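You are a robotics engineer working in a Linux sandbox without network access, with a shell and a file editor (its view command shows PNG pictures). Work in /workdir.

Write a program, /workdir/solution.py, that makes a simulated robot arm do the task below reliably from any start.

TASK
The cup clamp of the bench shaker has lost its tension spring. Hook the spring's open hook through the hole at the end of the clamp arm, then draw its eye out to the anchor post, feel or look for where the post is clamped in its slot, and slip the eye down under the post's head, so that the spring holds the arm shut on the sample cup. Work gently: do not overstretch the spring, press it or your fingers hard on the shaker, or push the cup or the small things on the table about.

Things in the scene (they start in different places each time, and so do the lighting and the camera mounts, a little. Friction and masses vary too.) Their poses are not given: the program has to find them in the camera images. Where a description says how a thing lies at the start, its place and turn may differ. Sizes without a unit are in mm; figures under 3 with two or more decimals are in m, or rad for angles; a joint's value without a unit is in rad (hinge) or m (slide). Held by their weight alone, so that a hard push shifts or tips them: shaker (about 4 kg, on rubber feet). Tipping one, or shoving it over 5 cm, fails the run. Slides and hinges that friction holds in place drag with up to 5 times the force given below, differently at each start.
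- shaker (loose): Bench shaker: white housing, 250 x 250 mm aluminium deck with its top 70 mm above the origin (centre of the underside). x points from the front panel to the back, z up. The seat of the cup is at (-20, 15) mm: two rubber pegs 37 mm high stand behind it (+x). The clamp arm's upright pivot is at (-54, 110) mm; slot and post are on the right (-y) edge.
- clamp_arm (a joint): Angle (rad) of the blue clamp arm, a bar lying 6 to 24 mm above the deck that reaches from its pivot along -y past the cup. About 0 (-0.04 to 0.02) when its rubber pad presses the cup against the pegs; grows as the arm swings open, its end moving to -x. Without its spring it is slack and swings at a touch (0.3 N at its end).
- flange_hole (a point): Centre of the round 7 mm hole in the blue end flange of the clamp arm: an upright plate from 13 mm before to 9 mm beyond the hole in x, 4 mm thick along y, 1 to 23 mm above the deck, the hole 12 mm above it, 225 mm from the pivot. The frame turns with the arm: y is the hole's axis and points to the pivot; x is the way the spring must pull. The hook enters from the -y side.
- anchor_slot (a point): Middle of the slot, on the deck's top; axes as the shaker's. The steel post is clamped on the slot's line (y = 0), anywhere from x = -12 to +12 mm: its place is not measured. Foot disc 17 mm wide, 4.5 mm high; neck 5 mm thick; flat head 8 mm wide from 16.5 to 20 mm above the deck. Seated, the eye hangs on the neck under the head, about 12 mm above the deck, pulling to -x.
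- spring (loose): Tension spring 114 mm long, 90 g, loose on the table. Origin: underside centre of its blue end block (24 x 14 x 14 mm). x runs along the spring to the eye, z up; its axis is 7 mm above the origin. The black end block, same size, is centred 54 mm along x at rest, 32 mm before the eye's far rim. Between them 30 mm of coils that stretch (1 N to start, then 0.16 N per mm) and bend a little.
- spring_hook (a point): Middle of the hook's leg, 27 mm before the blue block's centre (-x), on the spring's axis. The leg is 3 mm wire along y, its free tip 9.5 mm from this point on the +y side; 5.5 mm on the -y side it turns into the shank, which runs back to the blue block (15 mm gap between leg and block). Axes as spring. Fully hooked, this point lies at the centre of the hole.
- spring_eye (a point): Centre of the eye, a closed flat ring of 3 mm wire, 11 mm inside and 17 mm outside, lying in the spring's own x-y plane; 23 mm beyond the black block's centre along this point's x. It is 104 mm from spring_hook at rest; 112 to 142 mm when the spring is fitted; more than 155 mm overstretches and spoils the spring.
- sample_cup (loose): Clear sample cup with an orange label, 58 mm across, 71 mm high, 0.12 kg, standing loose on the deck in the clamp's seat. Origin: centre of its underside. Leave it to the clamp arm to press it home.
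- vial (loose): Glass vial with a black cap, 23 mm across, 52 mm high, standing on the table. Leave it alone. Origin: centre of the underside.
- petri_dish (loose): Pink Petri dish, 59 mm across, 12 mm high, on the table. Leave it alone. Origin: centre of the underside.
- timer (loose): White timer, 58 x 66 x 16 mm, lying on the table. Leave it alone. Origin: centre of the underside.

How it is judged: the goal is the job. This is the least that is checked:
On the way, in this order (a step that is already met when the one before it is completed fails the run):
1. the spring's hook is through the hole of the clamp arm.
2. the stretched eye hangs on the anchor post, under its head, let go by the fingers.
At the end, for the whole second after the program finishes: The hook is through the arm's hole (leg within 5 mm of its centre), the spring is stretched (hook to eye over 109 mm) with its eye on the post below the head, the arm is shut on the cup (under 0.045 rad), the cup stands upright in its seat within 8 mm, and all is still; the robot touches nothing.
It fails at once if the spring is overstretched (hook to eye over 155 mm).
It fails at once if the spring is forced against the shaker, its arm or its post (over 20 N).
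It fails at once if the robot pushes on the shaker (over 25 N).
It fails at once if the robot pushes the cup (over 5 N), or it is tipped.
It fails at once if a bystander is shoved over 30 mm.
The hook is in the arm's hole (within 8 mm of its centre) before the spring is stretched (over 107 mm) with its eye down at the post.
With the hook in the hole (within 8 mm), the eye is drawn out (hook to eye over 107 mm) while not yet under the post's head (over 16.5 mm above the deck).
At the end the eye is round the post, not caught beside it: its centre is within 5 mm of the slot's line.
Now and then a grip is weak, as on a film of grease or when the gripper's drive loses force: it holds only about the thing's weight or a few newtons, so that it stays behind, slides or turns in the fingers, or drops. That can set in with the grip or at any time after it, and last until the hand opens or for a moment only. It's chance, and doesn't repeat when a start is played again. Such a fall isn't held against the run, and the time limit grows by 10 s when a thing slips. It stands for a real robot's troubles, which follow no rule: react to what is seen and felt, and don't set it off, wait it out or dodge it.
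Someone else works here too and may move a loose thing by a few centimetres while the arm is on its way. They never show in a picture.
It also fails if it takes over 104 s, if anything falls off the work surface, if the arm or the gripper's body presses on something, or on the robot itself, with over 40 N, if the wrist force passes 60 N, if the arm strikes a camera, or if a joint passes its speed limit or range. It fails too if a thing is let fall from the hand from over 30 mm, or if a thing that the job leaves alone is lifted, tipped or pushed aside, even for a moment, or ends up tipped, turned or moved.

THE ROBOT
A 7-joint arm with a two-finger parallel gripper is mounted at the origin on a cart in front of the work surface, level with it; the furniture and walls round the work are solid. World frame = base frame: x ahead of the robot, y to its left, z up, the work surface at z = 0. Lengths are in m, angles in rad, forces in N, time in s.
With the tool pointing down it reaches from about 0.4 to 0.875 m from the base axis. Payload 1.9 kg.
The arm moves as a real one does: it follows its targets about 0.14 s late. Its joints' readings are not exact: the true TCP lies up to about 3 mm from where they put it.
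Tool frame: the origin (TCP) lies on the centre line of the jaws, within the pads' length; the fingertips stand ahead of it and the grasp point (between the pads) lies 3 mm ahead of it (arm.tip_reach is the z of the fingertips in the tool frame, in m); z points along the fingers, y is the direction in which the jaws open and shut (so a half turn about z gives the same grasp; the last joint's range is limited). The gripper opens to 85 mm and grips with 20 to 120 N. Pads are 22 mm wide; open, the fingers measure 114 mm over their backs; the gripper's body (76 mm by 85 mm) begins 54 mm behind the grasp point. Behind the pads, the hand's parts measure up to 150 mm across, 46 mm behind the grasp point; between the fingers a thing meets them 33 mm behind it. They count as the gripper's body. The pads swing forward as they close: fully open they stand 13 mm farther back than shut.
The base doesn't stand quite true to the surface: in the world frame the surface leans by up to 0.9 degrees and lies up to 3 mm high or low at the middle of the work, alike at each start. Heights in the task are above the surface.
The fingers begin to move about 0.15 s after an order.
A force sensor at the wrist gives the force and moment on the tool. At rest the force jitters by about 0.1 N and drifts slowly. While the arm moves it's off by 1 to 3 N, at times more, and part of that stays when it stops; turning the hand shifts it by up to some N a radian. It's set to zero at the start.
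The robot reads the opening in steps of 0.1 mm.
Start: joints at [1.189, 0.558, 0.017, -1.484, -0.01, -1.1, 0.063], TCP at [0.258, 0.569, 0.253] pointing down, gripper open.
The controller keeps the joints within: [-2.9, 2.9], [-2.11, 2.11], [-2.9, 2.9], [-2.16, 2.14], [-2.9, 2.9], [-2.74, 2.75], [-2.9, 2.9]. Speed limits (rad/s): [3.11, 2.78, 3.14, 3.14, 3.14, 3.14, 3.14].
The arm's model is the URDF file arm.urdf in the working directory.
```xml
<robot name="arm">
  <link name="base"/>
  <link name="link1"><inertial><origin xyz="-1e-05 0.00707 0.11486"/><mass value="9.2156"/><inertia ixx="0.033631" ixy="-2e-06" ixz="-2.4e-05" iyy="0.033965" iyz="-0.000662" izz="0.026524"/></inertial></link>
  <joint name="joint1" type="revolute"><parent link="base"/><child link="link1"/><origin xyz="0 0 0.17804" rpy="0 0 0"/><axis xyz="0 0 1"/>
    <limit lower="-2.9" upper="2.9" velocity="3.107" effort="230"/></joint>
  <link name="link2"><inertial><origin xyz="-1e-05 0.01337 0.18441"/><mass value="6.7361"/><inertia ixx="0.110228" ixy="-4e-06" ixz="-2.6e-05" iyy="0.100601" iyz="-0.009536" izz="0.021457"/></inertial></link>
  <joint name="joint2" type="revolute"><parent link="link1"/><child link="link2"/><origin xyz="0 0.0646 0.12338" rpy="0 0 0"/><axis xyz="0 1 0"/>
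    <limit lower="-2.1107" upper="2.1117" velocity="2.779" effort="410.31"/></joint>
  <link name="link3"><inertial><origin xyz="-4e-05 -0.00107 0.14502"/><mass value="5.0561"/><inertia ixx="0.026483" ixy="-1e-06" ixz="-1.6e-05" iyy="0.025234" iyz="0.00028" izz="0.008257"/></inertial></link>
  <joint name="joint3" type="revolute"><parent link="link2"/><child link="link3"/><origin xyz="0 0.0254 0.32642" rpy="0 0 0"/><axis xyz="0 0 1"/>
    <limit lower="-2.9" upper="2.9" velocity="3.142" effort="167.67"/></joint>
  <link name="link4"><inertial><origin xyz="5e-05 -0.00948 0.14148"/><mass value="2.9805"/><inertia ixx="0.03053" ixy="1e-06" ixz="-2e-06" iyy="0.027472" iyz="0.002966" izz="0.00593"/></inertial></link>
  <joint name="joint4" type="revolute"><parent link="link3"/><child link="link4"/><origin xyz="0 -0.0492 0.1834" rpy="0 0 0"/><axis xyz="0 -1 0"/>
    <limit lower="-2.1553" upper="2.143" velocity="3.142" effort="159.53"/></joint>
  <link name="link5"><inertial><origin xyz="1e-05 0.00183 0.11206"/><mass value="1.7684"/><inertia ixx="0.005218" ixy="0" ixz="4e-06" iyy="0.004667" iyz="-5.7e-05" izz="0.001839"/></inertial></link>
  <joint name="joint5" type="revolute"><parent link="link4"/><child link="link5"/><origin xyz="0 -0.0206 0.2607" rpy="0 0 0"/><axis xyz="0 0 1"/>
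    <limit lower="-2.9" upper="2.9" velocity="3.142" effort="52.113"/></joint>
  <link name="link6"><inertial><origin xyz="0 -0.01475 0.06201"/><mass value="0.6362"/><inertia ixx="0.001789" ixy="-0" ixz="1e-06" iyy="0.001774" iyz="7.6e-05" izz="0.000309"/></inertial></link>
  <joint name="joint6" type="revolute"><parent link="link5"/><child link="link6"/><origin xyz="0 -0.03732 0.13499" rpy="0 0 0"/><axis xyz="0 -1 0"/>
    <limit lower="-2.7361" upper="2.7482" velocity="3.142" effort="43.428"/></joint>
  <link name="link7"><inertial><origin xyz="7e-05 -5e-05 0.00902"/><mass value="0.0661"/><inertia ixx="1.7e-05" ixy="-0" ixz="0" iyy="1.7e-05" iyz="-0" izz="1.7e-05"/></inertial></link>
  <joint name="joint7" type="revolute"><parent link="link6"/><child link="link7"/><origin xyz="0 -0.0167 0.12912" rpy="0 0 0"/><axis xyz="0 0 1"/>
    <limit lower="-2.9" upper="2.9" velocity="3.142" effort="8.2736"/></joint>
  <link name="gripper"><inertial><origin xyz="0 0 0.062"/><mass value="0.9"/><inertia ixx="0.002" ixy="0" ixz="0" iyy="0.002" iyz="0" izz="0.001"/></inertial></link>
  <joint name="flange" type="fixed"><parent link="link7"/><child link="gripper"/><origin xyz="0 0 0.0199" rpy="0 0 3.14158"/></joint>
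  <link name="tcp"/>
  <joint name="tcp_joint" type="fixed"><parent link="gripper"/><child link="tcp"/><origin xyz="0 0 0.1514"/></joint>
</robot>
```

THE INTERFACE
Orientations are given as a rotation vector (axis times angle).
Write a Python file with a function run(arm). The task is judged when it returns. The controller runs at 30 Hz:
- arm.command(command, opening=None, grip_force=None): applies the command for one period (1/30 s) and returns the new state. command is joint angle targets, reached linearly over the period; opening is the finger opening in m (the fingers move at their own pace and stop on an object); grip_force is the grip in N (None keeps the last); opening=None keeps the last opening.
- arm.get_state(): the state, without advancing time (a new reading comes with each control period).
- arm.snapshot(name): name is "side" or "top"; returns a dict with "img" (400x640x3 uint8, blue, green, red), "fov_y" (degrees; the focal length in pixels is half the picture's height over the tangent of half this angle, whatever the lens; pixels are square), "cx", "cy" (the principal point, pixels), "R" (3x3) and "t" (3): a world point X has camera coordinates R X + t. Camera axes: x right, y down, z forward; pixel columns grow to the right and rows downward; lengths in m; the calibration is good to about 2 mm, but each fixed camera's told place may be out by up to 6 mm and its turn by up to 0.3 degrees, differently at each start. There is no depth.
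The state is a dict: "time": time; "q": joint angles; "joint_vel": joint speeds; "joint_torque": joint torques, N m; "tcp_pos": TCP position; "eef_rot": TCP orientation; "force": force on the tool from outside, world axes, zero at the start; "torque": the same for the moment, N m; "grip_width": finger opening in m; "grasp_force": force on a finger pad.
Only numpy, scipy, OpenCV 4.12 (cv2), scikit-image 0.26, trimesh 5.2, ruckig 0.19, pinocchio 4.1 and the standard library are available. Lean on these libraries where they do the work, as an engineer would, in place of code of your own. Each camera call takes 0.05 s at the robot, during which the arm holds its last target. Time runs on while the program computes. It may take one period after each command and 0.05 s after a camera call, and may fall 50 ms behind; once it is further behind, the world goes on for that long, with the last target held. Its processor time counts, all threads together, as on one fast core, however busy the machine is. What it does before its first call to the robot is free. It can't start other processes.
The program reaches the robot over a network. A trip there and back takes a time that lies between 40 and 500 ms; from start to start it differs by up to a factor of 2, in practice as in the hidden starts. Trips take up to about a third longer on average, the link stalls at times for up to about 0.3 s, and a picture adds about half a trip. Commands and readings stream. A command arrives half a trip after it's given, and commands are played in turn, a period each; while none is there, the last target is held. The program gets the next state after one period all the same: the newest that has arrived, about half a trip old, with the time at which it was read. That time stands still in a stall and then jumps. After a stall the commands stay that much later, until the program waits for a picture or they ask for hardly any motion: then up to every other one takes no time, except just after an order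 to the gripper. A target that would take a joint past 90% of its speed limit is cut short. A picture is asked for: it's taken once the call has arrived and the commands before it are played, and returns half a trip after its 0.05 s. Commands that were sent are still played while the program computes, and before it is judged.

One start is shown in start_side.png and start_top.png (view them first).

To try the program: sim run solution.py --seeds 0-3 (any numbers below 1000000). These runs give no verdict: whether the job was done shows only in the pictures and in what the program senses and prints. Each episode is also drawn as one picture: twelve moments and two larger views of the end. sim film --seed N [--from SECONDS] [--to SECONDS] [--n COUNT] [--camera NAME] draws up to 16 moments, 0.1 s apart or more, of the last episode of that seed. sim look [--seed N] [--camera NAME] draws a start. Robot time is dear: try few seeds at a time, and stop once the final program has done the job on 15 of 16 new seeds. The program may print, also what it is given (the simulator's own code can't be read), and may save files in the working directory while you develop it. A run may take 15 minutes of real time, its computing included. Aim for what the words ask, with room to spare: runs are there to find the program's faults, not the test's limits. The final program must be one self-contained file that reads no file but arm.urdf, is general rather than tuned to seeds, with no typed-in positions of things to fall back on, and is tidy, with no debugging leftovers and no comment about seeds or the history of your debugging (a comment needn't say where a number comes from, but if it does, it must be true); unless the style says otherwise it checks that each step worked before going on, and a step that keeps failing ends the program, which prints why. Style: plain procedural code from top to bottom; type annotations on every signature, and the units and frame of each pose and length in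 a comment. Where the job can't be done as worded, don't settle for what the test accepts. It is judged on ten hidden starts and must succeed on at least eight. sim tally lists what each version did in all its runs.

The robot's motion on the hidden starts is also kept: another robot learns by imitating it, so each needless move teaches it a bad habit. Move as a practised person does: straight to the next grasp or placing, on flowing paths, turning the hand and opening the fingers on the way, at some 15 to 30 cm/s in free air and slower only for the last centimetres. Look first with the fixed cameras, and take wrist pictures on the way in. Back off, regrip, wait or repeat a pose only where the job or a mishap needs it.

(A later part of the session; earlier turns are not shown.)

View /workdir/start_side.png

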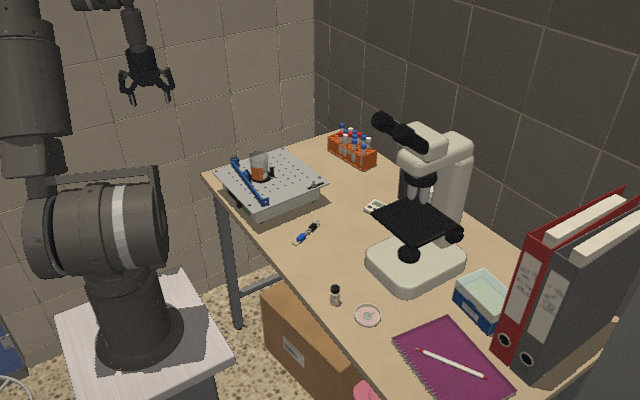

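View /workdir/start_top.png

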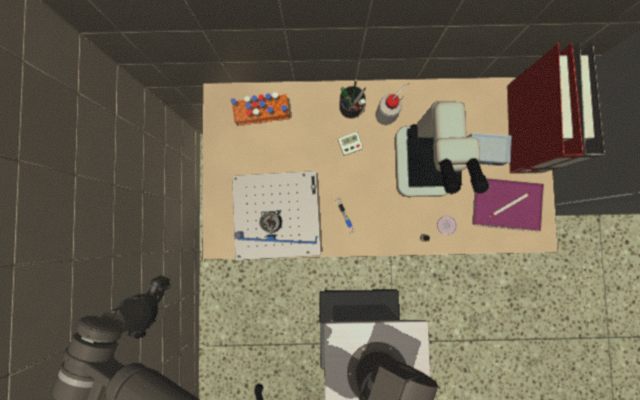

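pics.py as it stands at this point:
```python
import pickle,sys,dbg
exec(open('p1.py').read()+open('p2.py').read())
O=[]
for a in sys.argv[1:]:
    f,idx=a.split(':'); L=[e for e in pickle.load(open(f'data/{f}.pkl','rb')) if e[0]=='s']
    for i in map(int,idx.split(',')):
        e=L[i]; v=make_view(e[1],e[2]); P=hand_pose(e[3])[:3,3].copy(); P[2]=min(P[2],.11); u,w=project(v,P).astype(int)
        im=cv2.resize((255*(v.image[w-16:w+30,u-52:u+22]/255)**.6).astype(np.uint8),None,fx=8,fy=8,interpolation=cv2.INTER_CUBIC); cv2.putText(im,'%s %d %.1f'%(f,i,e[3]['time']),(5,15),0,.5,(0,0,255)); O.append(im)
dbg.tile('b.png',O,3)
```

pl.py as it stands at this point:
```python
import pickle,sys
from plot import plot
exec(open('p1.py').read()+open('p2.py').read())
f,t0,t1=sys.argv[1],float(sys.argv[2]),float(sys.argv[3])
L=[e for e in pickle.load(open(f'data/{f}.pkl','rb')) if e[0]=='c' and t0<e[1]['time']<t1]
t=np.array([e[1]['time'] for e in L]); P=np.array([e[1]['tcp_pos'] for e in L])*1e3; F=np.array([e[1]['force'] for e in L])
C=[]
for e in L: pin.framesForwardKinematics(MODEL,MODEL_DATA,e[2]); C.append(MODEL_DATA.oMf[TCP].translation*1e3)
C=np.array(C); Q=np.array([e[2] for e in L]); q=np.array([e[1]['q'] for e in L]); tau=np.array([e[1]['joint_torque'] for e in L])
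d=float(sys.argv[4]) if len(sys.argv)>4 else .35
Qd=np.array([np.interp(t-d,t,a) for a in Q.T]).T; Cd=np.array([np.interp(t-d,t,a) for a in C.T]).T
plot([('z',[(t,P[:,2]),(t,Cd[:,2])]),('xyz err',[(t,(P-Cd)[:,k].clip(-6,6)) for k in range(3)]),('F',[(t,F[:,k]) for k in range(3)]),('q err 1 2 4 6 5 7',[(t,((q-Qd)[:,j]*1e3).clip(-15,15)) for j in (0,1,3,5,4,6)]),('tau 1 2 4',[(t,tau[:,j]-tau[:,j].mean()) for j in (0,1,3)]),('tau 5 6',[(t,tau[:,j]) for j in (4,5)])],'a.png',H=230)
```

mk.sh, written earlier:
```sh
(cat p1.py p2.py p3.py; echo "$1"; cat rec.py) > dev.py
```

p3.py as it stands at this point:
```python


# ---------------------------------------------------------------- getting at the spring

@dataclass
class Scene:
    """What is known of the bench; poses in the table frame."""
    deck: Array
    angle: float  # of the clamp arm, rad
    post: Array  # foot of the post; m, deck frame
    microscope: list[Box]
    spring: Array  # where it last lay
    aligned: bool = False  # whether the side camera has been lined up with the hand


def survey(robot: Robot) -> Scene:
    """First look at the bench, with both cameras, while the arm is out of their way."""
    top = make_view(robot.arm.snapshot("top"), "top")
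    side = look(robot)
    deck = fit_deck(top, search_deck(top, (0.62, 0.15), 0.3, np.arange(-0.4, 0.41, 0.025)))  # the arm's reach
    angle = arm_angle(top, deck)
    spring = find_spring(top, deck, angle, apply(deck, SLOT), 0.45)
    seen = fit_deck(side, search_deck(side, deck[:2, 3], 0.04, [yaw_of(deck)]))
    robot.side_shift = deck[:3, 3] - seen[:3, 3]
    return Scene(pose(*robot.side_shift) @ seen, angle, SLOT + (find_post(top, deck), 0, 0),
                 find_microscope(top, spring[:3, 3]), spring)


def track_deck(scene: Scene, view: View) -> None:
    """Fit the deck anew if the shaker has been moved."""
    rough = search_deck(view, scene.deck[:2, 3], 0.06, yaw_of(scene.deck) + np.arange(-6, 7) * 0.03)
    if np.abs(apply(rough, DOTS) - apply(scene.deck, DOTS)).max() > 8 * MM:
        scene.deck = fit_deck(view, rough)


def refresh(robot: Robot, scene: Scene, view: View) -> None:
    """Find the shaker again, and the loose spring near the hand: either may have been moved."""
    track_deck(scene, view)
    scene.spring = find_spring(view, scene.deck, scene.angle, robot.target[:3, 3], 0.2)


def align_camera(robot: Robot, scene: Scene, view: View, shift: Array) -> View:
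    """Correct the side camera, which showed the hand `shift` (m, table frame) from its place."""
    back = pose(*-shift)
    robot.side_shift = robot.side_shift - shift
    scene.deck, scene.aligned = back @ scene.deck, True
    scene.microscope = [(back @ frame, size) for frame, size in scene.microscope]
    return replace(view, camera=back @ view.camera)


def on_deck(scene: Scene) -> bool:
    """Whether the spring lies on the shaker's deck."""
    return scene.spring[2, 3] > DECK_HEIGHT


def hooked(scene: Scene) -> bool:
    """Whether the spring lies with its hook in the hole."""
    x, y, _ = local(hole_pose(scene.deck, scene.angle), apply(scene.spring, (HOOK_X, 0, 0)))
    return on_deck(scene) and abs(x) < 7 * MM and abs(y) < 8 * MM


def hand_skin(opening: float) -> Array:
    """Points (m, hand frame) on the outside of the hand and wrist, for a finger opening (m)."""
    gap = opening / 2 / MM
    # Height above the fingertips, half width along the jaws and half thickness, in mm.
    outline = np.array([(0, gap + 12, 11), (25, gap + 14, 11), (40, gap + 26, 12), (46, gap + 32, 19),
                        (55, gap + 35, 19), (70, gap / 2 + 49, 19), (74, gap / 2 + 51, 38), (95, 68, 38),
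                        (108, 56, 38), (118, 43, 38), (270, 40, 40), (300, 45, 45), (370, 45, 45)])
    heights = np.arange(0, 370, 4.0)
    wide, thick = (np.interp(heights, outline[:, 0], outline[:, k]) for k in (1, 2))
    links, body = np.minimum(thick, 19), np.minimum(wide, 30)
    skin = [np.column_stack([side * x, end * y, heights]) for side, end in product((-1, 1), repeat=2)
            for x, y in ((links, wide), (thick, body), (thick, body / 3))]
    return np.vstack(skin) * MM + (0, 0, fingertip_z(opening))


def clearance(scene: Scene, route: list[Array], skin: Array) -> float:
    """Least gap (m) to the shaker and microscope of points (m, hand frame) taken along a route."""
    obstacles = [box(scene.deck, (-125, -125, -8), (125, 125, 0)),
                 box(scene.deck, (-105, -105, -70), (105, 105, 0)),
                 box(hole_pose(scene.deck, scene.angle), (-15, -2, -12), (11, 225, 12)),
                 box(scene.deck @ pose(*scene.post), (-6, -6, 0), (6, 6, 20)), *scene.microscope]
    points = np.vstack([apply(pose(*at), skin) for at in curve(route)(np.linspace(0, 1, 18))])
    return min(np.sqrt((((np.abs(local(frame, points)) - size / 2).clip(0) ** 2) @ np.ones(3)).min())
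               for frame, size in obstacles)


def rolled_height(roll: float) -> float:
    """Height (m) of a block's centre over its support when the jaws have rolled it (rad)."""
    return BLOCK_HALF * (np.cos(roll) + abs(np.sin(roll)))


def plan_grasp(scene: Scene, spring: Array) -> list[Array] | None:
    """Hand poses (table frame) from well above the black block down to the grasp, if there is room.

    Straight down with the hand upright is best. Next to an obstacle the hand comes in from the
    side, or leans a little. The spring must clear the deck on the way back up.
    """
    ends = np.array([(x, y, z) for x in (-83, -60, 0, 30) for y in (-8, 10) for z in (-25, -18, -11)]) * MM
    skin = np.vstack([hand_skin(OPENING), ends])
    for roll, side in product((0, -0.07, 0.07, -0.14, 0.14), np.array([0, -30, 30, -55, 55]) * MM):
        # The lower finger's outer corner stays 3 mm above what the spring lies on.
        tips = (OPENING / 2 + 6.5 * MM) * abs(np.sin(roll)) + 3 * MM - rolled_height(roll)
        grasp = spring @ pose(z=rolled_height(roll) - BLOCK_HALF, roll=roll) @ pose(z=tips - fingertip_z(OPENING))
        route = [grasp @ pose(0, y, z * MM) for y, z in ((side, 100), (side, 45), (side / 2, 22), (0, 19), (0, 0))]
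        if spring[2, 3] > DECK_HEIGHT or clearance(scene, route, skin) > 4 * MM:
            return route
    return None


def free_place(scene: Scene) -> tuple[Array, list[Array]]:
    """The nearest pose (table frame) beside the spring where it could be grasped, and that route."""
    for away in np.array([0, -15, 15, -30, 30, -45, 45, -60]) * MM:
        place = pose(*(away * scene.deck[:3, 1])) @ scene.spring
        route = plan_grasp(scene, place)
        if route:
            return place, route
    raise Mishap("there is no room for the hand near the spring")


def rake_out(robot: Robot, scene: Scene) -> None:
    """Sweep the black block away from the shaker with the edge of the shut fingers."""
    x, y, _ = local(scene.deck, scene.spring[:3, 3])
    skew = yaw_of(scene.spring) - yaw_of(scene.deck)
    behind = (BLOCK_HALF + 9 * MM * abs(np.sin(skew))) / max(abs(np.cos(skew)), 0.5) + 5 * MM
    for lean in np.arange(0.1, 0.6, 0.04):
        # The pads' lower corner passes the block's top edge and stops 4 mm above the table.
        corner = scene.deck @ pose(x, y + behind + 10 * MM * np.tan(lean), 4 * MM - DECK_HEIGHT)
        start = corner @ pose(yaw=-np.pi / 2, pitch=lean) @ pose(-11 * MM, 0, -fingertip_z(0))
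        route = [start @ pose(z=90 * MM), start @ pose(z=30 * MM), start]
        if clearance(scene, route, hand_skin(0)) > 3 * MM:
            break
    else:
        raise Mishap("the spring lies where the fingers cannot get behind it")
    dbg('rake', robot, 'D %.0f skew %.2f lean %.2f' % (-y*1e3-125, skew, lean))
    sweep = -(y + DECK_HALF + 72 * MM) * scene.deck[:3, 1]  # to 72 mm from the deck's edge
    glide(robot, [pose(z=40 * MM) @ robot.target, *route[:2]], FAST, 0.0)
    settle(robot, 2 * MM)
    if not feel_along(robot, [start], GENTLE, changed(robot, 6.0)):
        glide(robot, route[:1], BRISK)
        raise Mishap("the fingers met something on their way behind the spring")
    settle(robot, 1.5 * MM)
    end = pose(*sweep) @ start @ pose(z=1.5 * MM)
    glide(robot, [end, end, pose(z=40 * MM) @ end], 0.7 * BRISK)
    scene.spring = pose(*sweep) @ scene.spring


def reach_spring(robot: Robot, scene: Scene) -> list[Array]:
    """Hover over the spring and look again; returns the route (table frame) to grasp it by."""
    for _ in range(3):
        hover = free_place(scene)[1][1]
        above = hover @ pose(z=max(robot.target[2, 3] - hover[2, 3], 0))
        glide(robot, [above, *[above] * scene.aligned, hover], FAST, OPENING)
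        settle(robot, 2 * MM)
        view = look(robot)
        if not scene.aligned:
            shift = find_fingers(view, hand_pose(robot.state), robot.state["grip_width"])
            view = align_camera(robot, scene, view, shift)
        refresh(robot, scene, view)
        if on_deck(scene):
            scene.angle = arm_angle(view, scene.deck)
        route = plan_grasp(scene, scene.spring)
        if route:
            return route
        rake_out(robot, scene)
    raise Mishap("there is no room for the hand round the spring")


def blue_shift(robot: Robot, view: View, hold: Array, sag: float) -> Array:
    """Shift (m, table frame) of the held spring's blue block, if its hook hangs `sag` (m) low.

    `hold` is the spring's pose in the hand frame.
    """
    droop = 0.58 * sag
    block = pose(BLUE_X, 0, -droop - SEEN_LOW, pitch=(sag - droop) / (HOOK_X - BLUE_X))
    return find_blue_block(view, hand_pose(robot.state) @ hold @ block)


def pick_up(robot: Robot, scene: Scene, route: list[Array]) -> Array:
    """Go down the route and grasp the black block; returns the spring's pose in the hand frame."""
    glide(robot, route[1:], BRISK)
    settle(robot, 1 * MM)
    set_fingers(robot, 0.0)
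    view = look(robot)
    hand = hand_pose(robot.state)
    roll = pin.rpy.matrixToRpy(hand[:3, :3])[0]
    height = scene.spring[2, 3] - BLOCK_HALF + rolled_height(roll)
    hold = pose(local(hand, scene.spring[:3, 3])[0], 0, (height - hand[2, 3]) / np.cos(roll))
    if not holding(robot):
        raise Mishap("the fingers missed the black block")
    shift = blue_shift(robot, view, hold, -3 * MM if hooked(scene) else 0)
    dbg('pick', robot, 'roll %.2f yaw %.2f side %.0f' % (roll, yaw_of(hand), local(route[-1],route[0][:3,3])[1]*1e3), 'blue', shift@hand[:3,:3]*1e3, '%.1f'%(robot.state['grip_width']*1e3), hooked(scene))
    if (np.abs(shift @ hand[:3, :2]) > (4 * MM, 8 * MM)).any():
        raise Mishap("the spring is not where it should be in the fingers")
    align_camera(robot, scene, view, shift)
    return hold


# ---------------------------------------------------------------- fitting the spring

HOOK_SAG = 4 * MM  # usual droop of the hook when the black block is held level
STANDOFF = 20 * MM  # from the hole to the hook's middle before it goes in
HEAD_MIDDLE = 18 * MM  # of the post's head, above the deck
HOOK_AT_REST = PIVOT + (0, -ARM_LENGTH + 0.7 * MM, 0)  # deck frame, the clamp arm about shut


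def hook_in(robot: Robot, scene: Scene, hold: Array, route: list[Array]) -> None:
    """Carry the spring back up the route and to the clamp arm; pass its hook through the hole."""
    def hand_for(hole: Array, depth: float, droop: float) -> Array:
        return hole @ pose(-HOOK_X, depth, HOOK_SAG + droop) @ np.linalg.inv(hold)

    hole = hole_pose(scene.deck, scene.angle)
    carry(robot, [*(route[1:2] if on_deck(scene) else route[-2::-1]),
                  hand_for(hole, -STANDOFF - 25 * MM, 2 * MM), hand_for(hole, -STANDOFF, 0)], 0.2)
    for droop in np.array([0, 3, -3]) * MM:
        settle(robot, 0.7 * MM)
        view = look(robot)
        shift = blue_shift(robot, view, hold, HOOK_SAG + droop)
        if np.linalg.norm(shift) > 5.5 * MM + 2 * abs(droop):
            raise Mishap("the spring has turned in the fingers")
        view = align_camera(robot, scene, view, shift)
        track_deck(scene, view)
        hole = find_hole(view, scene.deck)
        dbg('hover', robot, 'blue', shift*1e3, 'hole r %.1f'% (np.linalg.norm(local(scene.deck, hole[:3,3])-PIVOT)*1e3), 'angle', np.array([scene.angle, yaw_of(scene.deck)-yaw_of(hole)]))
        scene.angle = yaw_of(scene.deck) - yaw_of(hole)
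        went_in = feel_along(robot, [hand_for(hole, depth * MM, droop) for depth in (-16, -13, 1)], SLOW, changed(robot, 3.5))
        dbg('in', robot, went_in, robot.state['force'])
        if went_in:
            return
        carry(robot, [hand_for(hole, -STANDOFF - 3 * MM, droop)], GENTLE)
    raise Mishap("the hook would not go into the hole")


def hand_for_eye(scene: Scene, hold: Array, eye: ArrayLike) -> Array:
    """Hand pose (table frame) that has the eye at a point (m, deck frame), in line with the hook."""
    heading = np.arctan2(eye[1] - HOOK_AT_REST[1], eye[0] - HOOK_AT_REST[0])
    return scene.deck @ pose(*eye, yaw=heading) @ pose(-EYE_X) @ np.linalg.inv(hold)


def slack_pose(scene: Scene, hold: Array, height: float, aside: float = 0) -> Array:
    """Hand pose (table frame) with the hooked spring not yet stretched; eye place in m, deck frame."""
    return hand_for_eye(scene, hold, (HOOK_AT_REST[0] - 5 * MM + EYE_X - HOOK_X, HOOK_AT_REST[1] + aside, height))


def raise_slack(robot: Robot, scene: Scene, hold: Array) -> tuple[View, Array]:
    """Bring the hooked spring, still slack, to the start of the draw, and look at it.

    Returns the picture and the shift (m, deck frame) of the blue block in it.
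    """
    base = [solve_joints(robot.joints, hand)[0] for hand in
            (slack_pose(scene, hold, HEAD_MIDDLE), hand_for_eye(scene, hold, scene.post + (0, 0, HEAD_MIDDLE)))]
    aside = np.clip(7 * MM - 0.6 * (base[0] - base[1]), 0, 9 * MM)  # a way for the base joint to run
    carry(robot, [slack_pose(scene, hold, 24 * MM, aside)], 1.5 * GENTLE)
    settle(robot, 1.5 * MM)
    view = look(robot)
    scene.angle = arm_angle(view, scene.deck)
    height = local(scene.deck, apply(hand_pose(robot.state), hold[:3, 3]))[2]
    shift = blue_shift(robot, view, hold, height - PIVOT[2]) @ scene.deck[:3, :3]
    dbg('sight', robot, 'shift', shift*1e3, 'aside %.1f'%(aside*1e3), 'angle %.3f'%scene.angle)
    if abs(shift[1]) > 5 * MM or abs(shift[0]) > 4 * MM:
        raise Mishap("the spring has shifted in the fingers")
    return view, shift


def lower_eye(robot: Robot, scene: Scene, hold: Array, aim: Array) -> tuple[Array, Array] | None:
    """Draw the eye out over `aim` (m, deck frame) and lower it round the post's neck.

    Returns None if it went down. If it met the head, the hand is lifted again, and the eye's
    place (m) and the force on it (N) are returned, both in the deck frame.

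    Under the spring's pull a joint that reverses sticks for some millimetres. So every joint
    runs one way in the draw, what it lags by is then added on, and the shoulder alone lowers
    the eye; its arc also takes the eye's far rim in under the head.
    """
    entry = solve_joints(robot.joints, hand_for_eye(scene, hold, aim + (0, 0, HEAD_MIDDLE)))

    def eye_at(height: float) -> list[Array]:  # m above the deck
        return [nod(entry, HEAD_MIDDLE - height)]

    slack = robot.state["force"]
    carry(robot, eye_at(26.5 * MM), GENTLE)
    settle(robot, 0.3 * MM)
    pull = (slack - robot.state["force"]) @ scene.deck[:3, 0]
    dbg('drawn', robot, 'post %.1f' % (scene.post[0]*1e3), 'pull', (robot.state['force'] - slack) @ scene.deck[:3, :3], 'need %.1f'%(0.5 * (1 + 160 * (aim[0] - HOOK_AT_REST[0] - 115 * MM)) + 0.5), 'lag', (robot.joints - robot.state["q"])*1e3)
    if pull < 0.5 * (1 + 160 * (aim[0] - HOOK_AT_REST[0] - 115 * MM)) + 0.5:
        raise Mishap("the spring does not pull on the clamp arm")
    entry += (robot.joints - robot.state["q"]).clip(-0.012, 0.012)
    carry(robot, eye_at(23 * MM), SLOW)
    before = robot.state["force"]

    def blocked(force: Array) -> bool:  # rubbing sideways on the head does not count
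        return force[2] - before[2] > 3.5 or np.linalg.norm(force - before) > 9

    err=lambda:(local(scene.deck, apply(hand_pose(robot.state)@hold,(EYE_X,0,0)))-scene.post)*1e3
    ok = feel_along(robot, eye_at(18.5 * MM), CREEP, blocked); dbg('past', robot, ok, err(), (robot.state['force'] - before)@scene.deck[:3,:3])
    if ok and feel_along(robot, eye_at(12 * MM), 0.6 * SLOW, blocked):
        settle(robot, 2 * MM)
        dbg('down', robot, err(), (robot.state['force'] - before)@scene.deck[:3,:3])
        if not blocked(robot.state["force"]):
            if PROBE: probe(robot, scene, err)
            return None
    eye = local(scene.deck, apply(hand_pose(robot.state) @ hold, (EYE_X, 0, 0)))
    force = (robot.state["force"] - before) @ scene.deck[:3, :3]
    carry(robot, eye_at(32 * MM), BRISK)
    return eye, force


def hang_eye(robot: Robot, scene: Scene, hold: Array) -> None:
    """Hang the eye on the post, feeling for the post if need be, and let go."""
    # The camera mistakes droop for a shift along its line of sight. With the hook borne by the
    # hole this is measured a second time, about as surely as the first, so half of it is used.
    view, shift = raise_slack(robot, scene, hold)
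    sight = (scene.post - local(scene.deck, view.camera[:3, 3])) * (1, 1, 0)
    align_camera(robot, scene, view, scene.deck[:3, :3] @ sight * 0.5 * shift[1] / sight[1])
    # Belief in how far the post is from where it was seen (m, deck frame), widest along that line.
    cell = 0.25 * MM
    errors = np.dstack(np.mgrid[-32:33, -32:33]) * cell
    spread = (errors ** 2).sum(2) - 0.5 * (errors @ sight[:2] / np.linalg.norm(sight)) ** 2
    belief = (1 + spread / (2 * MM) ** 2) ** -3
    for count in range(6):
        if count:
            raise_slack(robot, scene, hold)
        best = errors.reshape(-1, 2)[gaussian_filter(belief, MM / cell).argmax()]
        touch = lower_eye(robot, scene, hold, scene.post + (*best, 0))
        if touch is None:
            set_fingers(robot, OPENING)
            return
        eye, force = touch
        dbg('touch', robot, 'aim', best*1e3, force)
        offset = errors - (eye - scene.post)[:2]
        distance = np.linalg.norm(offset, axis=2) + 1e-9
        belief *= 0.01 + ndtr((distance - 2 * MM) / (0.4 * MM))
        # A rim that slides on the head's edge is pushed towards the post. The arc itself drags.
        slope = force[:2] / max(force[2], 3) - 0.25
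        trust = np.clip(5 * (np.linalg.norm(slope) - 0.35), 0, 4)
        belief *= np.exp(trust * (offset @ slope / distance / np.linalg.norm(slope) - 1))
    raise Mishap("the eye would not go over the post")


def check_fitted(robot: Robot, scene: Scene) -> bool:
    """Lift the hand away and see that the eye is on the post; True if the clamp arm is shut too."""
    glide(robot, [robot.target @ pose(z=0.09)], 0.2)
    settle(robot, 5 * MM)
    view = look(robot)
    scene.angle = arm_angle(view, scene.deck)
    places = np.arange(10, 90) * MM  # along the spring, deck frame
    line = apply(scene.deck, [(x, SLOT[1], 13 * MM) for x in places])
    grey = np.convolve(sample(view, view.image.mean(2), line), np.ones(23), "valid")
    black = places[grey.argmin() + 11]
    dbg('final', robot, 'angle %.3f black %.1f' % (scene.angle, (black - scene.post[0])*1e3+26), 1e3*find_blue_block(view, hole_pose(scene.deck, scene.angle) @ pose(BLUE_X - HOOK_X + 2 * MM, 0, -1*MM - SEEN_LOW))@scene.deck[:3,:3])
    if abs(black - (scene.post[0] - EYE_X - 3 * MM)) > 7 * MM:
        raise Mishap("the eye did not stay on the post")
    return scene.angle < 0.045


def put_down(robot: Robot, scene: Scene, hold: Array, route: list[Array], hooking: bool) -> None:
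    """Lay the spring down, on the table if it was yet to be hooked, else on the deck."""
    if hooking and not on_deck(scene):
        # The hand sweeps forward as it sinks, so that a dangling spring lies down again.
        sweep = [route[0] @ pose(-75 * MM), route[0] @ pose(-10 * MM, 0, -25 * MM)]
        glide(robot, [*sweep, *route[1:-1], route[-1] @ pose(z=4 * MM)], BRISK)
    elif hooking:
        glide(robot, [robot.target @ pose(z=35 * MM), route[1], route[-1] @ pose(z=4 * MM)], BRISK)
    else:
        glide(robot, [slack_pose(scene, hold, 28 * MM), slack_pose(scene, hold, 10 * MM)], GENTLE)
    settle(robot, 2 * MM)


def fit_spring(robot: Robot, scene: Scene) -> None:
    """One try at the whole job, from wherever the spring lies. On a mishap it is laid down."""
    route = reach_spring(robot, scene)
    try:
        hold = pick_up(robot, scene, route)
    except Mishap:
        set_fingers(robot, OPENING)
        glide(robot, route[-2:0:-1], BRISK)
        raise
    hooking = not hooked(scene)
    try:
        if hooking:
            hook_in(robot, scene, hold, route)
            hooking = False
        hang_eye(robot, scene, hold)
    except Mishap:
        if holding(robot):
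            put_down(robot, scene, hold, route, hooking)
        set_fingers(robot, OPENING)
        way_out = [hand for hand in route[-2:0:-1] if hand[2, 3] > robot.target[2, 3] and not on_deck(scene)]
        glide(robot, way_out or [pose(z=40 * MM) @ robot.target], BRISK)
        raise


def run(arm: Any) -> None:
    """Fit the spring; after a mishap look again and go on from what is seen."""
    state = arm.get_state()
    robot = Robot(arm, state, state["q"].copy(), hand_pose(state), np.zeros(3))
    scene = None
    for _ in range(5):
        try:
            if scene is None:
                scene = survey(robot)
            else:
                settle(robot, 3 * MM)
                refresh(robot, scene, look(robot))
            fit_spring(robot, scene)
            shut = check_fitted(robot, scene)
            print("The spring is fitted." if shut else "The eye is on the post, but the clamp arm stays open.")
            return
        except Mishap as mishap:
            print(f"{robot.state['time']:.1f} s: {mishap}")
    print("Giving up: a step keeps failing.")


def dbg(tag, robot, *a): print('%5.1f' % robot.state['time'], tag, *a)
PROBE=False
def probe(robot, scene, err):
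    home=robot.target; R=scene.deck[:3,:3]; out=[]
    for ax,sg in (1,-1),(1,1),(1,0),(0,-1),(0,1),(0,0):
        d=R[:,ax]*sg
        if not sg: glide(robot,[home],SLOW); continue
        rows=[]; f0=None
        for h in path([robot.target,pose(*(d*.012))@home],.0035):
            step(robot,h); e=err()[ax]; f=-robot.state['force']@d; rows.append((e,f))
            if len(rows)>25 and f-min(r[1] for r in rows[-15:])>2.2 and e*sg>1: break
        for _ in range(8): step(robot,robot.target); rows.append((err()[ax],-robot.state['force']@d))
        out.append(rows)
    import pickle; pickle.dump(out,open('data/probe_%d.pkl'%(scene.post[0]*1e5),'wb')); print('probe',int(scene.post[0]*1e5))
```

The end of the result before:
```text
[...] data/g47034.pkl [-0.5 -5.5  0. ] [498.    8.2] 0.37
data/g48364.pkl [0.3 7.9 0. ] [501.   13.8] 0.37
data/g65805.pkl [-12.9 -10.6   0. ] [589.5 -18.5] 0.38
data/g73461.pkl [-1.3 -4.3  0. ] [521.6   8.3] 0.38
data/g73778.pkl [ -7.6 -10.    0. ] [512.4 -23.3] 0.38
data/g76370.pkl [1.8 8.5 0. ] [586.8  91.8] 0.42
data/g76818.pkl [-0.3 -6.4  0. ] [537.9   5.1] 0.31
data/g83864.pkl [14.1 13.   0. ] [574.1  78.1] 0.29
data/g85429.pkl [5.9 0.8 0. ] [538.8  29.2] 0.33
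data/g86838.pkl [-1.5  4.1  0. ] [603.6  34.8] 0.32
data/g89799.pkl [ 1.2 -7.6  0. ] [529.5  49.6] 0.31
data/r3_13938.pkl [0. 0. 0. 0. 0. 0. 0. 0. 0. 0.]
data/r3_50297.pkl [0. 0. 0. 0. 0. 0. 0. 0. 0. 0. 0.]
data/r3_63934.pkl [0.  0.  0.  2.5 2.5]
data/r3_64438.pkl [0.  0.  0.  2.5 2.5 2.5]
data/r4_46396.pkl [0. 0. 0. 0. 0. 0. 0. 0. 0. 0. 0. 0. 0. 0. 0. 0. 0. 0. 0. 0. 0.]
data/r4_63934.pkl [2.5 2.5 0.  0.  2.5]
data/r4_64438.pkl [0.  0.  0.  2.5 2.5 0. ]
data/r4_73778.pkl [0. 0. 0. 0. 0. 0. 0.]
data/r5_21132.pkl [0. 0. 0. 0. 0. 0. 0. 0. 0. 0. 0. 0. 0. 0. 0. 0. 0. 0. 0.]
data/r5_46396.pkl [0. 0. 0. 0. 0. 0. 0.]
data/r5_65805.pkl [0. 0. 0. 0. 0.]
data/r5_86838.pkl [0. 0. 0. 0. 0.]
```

```bash
cd /workdir && python - <<'E'
s=open('p3.py').read()
s=s.replace("[above, *[above] * scene.aligned, hover]","[above, hover]")
s=s.replace('''    end = pose(*sweep) @ start @ pose(z=1.5 * MM)
    glide(robot, [end, end, pose(z=40 * MM) @ end], 0.7 * BRISK)
''','''    glide(robot, [pose(*(share * sweep + (0, 0, lift * MM))) @ start
                  for share, lift in ((0.7, 1), (1.05, 1), (1.05, 40))], 0.7 * BRISK)
''')
open('p3.py','w').write(s)
E
sh mk.sh "TAG='r6'"; sim run dev.py --seeds 16,21,1,5
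```

```text
seed 16: ran (25.32 s, 0.77 s of it while the program computed)
  peaks (forces smoothed over 0.04 s; joint_speed as a share of its limit): {'wrist_N': 7.01, 'joint_speed': 0.46}; upsets: ['spring was moved 20 mm at 3.0 s']
  printed:
      7.2 pick roll 0.14 yaw 0.77 side -0 blue [-0.16 -0.84  0.12] 13.4 False
     10.3 hover blue [0.85 0.34 0.  ] hole r 225.0 angle [0.14 0.15]
     11.8 in False [-1.94 -2.93 -0.51]
     13.3 hover blue [ 1.31  1.45 -0.  ] hole r 225.2 angle [0.15 0.14]
     15.3 in True [-1.13  0.47 -0.89]
     16.9 sight shift [-1.44 -2.7  -0.  ] aside 0.0 angle 0.039
     18.5 drawn post 71.8 pull [-3.26  0.59 -0.59] need 1.9 lag [-0.1  -0.02  0.02  0.39  0.46  0.17 -0.13]
     20.8 past True [ 0.46  0.31 19.31] [ 0.54 -0.7   1.05]
     21.8 down [-1.23 -0.22 13.82] [ 0.33 -0.04  1.38]
     23.8 final angle -0.007 black 0.2 [1.16 0.3  0.  ]
    The spring is fitted.
    log 21132
seed 21: ran (30.05 s, 0.86 s of it while the program computed)
  peaks (forces smoothed over 0.04 s; joint_speed as a share of its limit): {'wrist_N': 9.4, 'joint_speed': 0.43}
  printed:
      4.4 rake D 33 skew 0.36 lean 0.38
     15.1 pick roll 0.00 yaw -0.28 side 0 blue [ 1.73  0.23 -0.  ] 13.2 False
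     17.5 hover blue [ 0.66 -1.05 -0.  ] hole r 224.8 angle [0.14 0.14]
     19.4 in True [ 0.34 -0.47 -0.44]
     21.0 sight shift [-0.87 -0.29 -0.  ] aside 0.0 angle 0.036
     23.4 drawn post 94.5 pull [-6.57 -0.19 -0.48] need 3.7 lag [-0.05 -0.58 -0.47  0.37 -1.    1.89 -0.01]
     25.8 past True [-0.51  0.37 19.04] [ 0.73 -0.1   0.36]
     26.8 down [-2.4  -0.26 13.24] [0.97 1.64 0.66]
     28.6 final angle -0.012 black -1.5 [ 1.86  2.13 -0.  ]
    The spring is fitted.
    log 83864
seed 1: ran (22.9 s, 0.52 s of it while the program computed)
  peaks (forces smoothed over 0.04 s; joint_speed as a share of its limit): {'wrist_N': 7.95, 'joint_speed': 0.18}
  printed:
      7.6 pick roll -0.00 yaw -0.42 side 55 blue [0.95 0.24 0.  ] 13.2 False
     10.5 hover blue [ 0.06  1.2  -0.  ] hole r 225.2 angle [0.11 0.12]
     12.3 in True [-1.03 -0.04 -0.61]
     13.9 sight shift [-0.01 -0.87 -0.  ] aside 1.2 angle 0.031
     15.8 drawn post 81.1 pull [-5.01  0.41 -0.39] need 2.6 lag [-0.02  0.02  0.08  0.19 -0.62  0.4  -0.02]
     18.2 past True [ 0.49 -0.15 19.42] [0.7  1.07 0.76]
     19.3 down [-1.41 -0.4  13.67] [1.33 0.83 0.96]
     21.4 final angle -0.021 black 0.9 [ 2.52  1.22 -0.  ]
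    The spring is fitted.
    log 50297
seed 5: ran (22.89 s, 0.53 s of it while the program computed)
  peaks (forces smoothed over 0.04 s; joint_speed as a share of its limit): {'wrist_N': 9.37, 'joint_speed': 0.33}
  printed:
      7.5 pick roll -0.00 yaw 0.44 side 0 blue [ 0.24 -0.36 -0.  ] 13.2 False
     10.5 hover blue [-1.39  2.93 -0.  ] hole r 225.2 angle [0.09 0.1 ]
     12.2 in True [ 1.25 -0.98 -0.64]
     13.7 sight shift [-1.05 -0.55  0.  ] aside 0.0 angle 0.040
     15.8 drawn post 80.2 pull [-4.37 -0.33 -0.16] need 2.5 lag [ 0.08 -0.32  0.1   0.07 -1.12  0.97  0.16]
     18.2 past True [ 0.08  0.18 19.41] [0.23 0.91 0.59]
     19.2 down [-1.74 -0.54 13.91] [0.64 2.43 1.34]
     21.4 final angle -0.007 black 1.8 [ 1.4   2.23 -0.  ]
    The spring is fitted.
    log 76818
seed 1 drawn, picture: /workdir/pics/film_55_1.png
seed 5 drawn, picture: /workdir/pics/film_55_5.png
seed 16 drawn, picture: /workdir/pics/film_55_16.png
seed 21 drawn, picture: /workdir/pics/film_55_21.png
4 run
```

View /workdir/pics/film_55_21.png

```bash
cd /workdir && export OMP_NUM_THREADS=1; python pics.py r6_21132:3,4,5,6,7 r6_50297:6; python pl.py r6_76818 0 23
```

View /workdir/b.png

View /workdir/a.png

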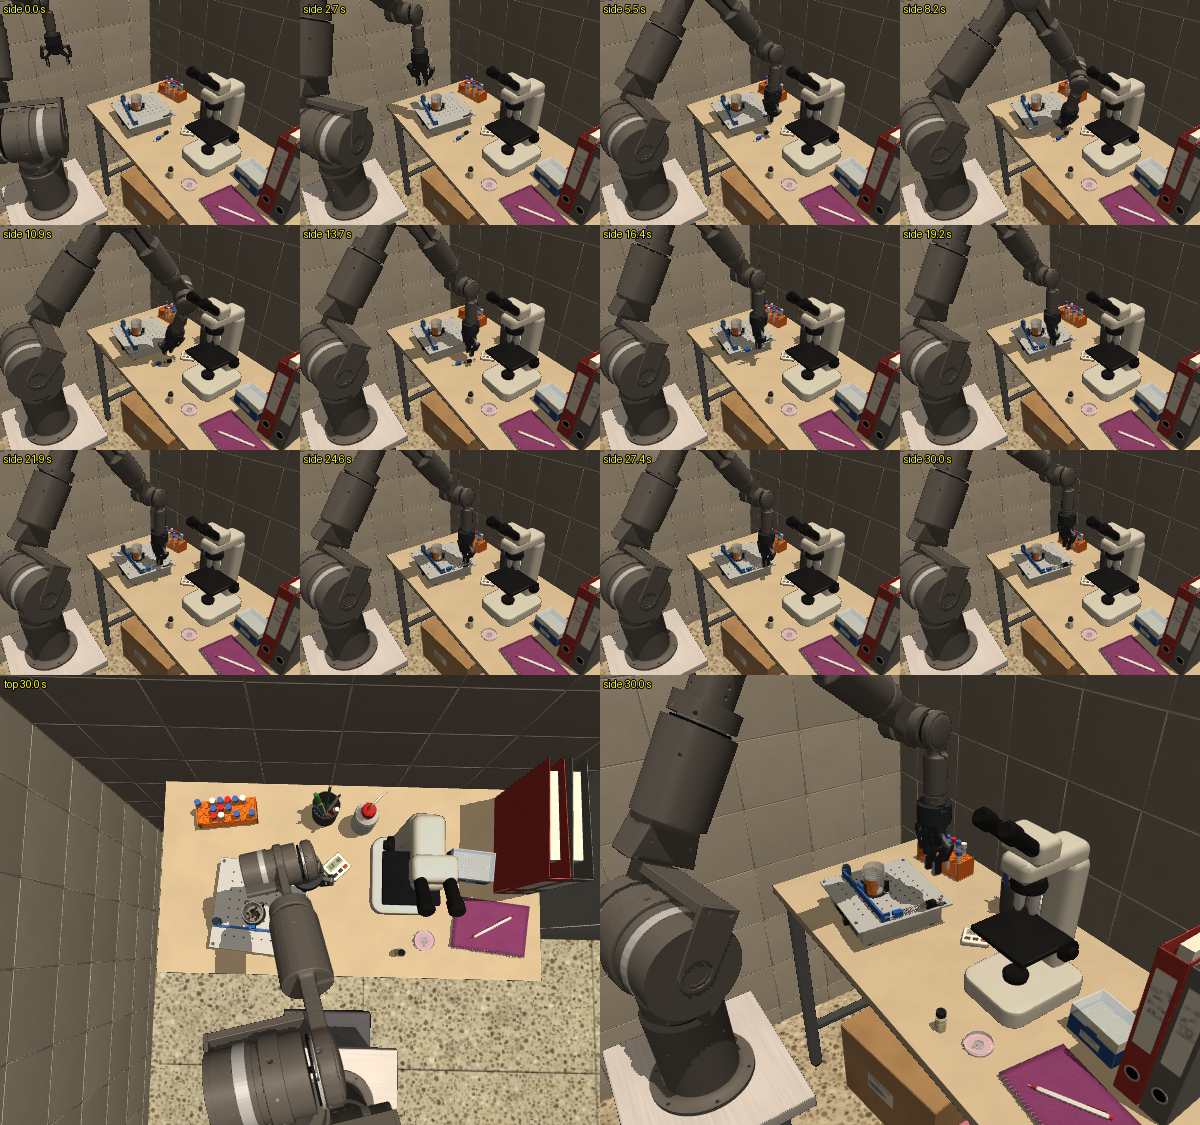

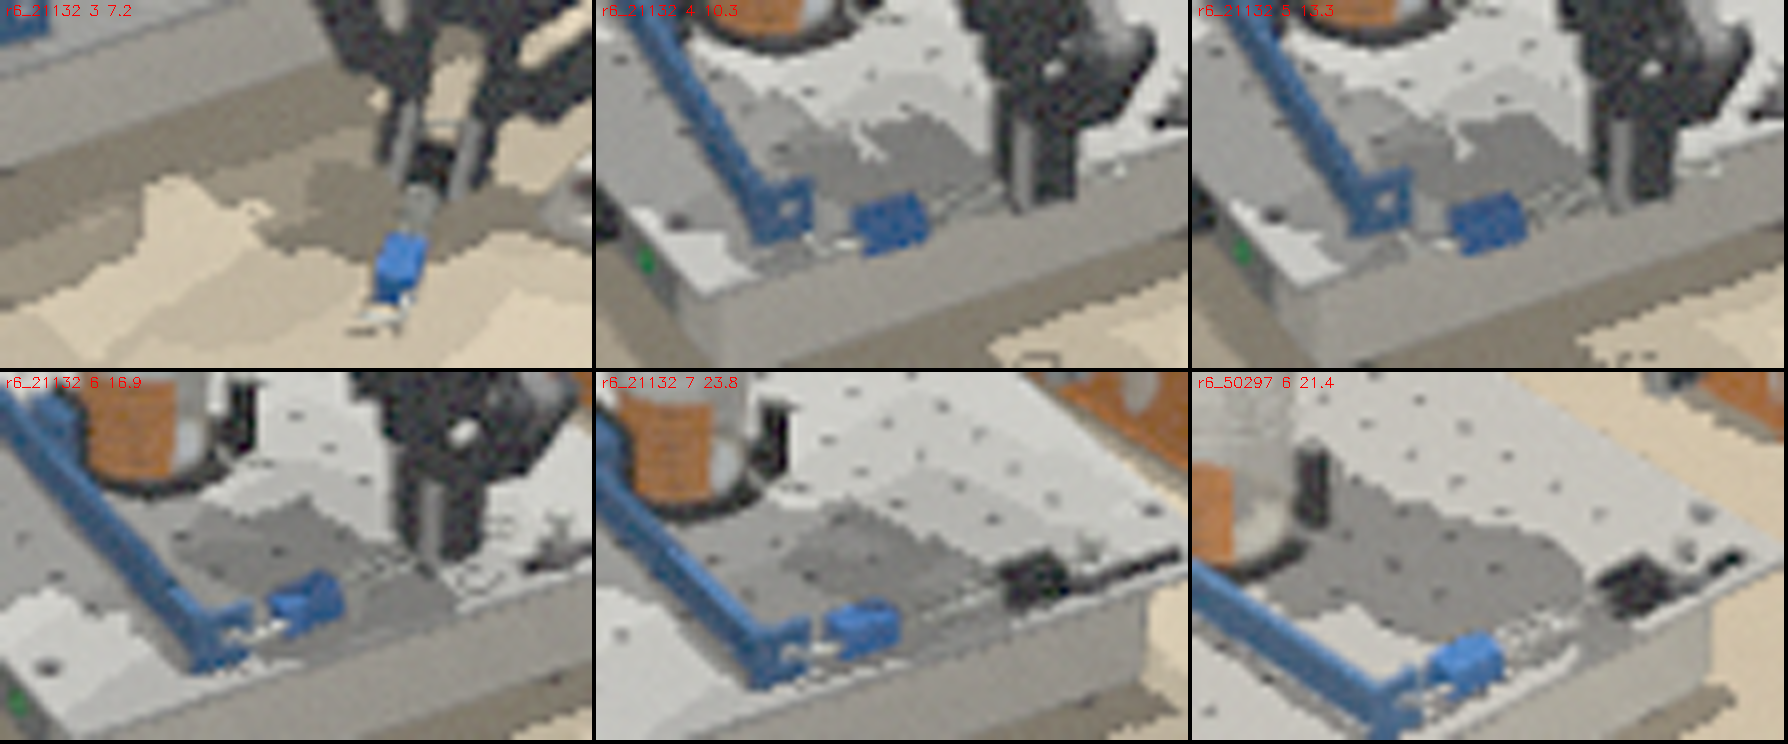

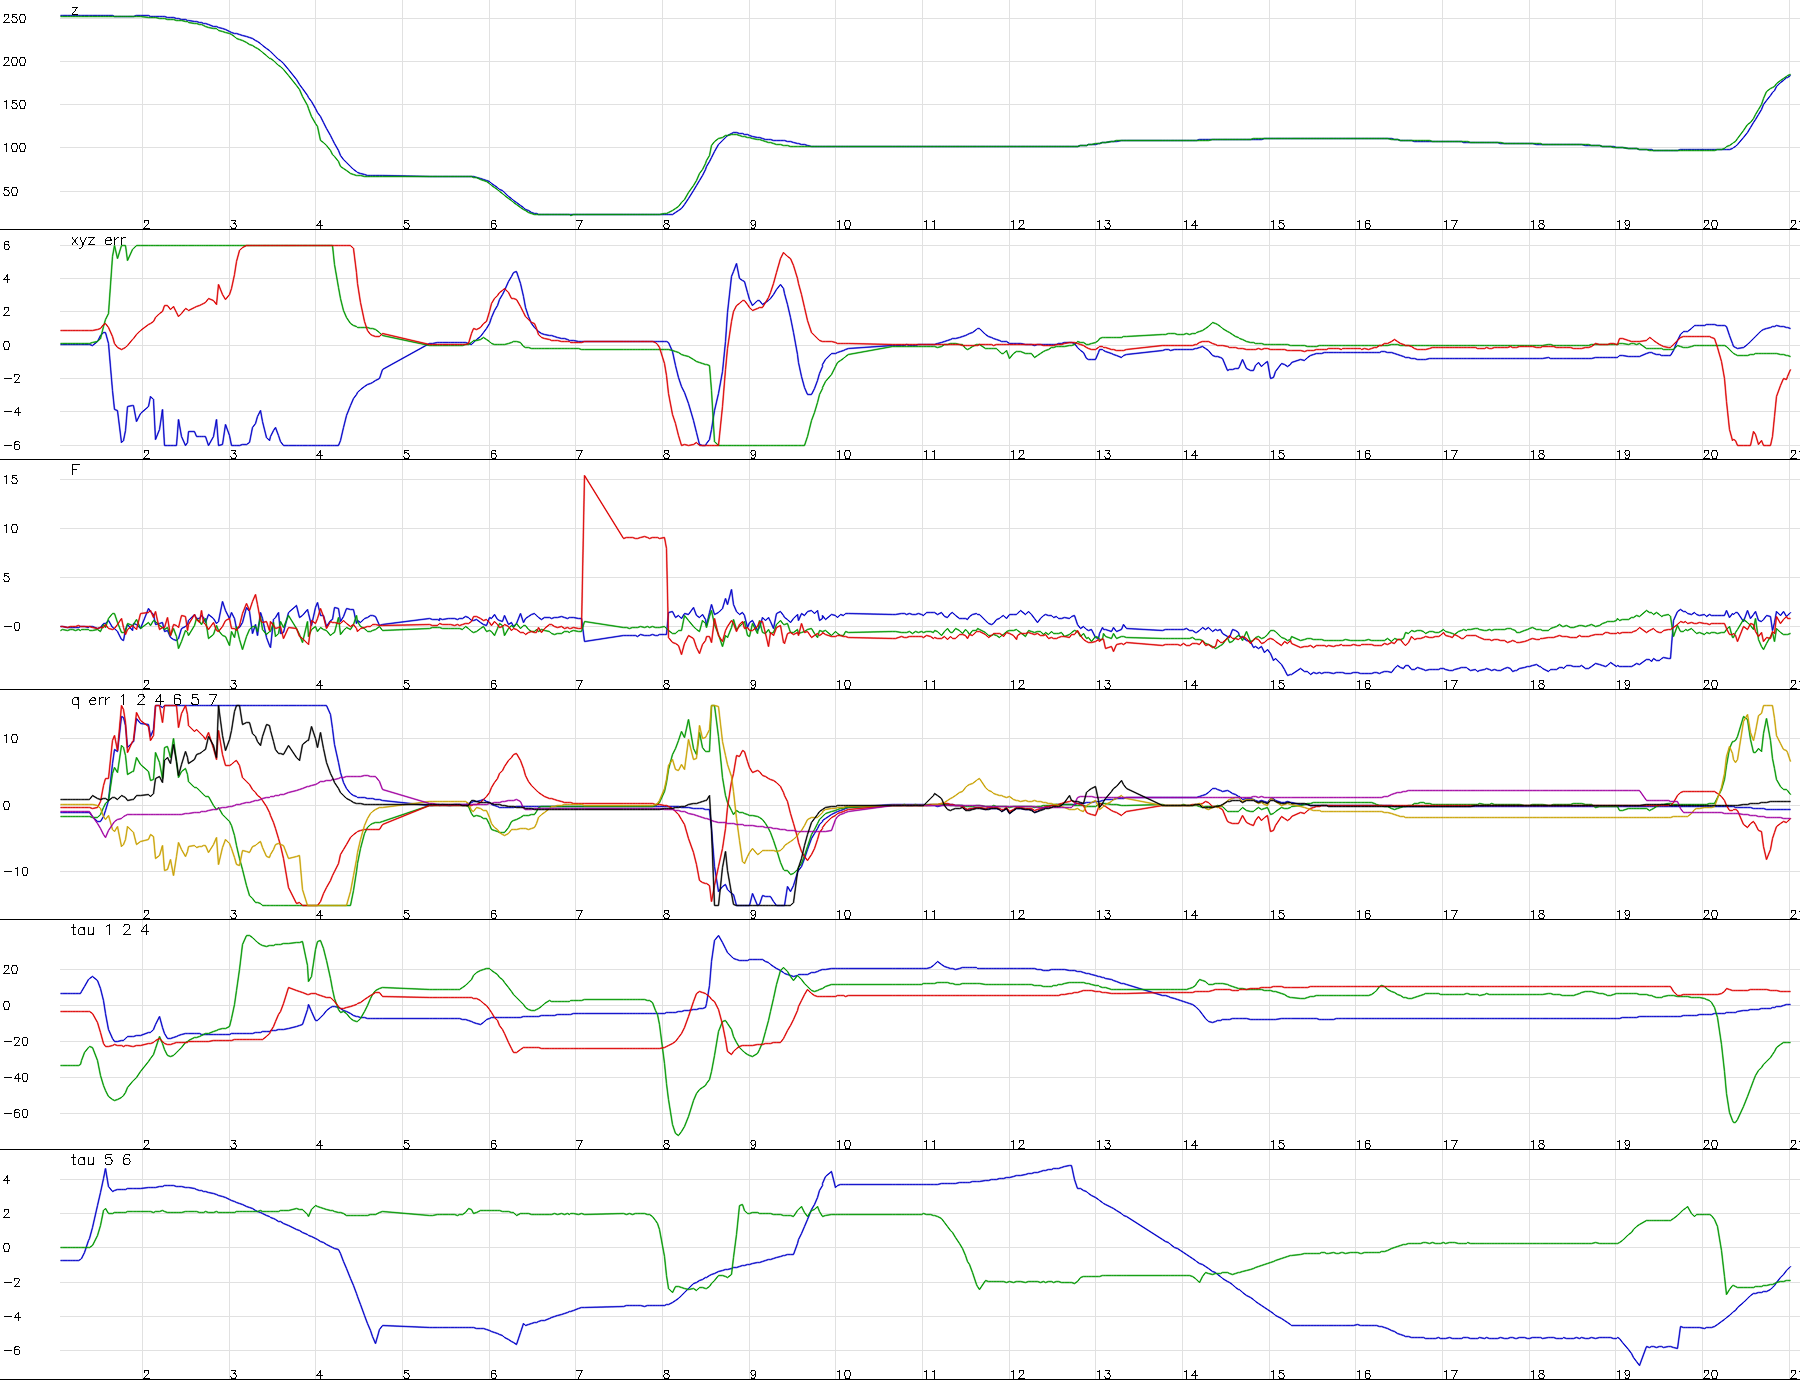

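```bash
cd /workdir && cat > emu.py <<'E'

# ---- development: loosen the fingers once, to exercise the recovery
_ev={'n':None,'last':None,'done':False}
_dbg=dbg
def dbg(tag,robot,*a):
    _dbg(tag,robot,*a)
    t=[e for e in robot.arm.log if e[0]=='s'][0][1]['t']; k='%05d'%(abs(t[0])*1e7%1e5)
    if k in EMU and tag==EMU[k][0] and _ev['n'] is None: _ev['n']=0; _ev['p']=EMU[k]
_cmd=_Rec.command
def _c(s,q,o=None,g=None):
    if _ev['n'] is not None and not _ev['done']:
        _ev['n']+=1; _,d,w,dur=_ev['p']
        if o: _ev['done']=True
        elif _ev['n']==d: o=w; print('   loosen')
        elif _ev['n']==d+dur: o=0.; _ev['done']=True
        elif _ev['n']==d+15: r=s.a.get_state(); print('   w %.1f f %.1f'%(r['grip_width']*1e3,r['grasp_force']))
    return _cmd(s,q,o,g)
_Rec.command=_c
E
sh mk.sh "TAG='m1'; EMU={'35939':('pick',22,.017,6),'43839':('pick',1,.0136,999),'10963':('sight',20,.0136,999),'10082':('hover',10,.017,6)}"; cat emu.py >> dev.py; sim run dev.py --seeds 7,8,9,12
```

```text
seed 7: ran (21.9 s, 1.34 s of it while the program computed)
  peaks (forces smoothed over 0.04 s; joint_speed as a share of its limit): {'wrist_N': 1.12, 'joint_speed': 0.52}
  printed:
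    7.7 s: a pose is out of the arm's reach
    13.5 s: a pose is out of the arm's reach
    14.6 s: a pose is out of the arm's reach
    15.1 s: a pose is out of the arm's reach
    20.4 s: a pose is out of the arm's reach
    Giving up: a step keeps failing.
    log 35939
seed 8: ran (21.11 s, 0.62 s of it while the program computed)
  peaks (forces smoothed over 0.04 s; joint_speed as a share of its limit): {'wrist_N': 9.06, 'joint_speed': 0.2}; upsets: ['spring was moved 16 mm at 3.4 s']
  printed:
      7.0 pick roll -0.00 yaw 0.12 side 0 blue [ 1.88  0.49 -0.  ] 13.2 False
       loosen
       w 13.6 f 11.4
      9.2 hover blue [-0.03  0.38  0.  ] hole r 225.9 angle [0.16 0.16]
     10.9 in True [-0.58  1.37 -1.22]
     12.7 sight shift [-1.92 -0.88 -0.  ] aside 0.0 angle 0.041
     14.5 drawn post 80.8 pull [-3.7   1.12 -0.25] need 2.6 lag [-0.03 -0.09  0.45  0.04 -1.1   0.57 -0.12]
     16.9 past True [ 0.24  0.06 19.23] [0.17 0.31 0.72]
     17.9 down [-1.24 -0.67 13.73] [0.44 0.29 1.16]
     19.7 final angle -0.020 black 1.2 [2.05 0.51 0.  ]
    The spring is fitted.
    log 43839
seed 9: ran (22.69 s, 0.62 s of it while the program computed)
  peaks (forces smoothed over 0.04 s; joint_speed as a share of its limit): {'wrist_N': 11.12, 'joint_speed': 0.27}; upsets: ['spring was moved 22 mm at 3.3 s']
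  printed:
      6.9 pick roll -0.00 yaw 0.25 side 0 blue [ 1.79  0.37 -0.  ] 13.2 False
      9.8 hover blue [-0.89 -0.   -0.  ] hole r 225.2 angle [0.15 0.15]
     11.7 in True [-1.35 -1.41 -1.69]
     13.4 sight shift [-0.2  -0.46 -0.  ] aside 0.0 angle 0.031
       loosen
       w 13.6 f 11.3
     15.8 drawn post 93.1 pull [-6.37  1.4  -0.15] need 3.6 lag [-0.02 -0.58 -0.53  0.34 -1.    1.86  0.04]
     18.2 past True [-0.44  0.45 19.2 ] [-0.27  0.61  0.55]
     19.2 down [-2.32 -0.15 13.46] [0.32 0.59 0.61]
     21.3 final angle -0.013 black 0.9 [1.64 2.63 0.  ]
    The spring is fitted.
    log 10963
seed 12: ran (21.57 s, 3.21 s of it while the program computed)
  peaks (forces smoothed over 0.04 s; joint_speed as a share of its limit): {'wrist_N': 9.91, 'joint_speed': 0.19}
  printed:
      6.8 pick roll -0.00 yaw 0.06 side 0 blue [ 0.81 -0.25 -0.  ] 13.2 False
      9.7 hover blue [-1.32  0.83  0.  ] hole r 225.6 angle [0.12 0.12]
       loosen
     11.4 in True [-0.39  0.16  0.26]
    13.2 s: the spring slipped out of the fingers
    15.7 s: the spring lies where the fingers cannot get behind it
    17.2 s: the spring lies where the fingers cannot get behind it
    18.7 s: the spring lies where the fingers cannot get behind it
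    20.0 s: the spring lies where the fingers cannot get behind it
    Giving up: a step keeps failing.
    log 10082
seed 7 drawn, picture: /workdir/pics/film_59_7.png
seed 8 drawn, picture: /workdir/pics/film_59_8.png
seed 9 drawn, picture: /workdir/pics/film_59_9.png
seed 12 drawn, picture: /workdir/pics/film_59_12.png
4 run
```

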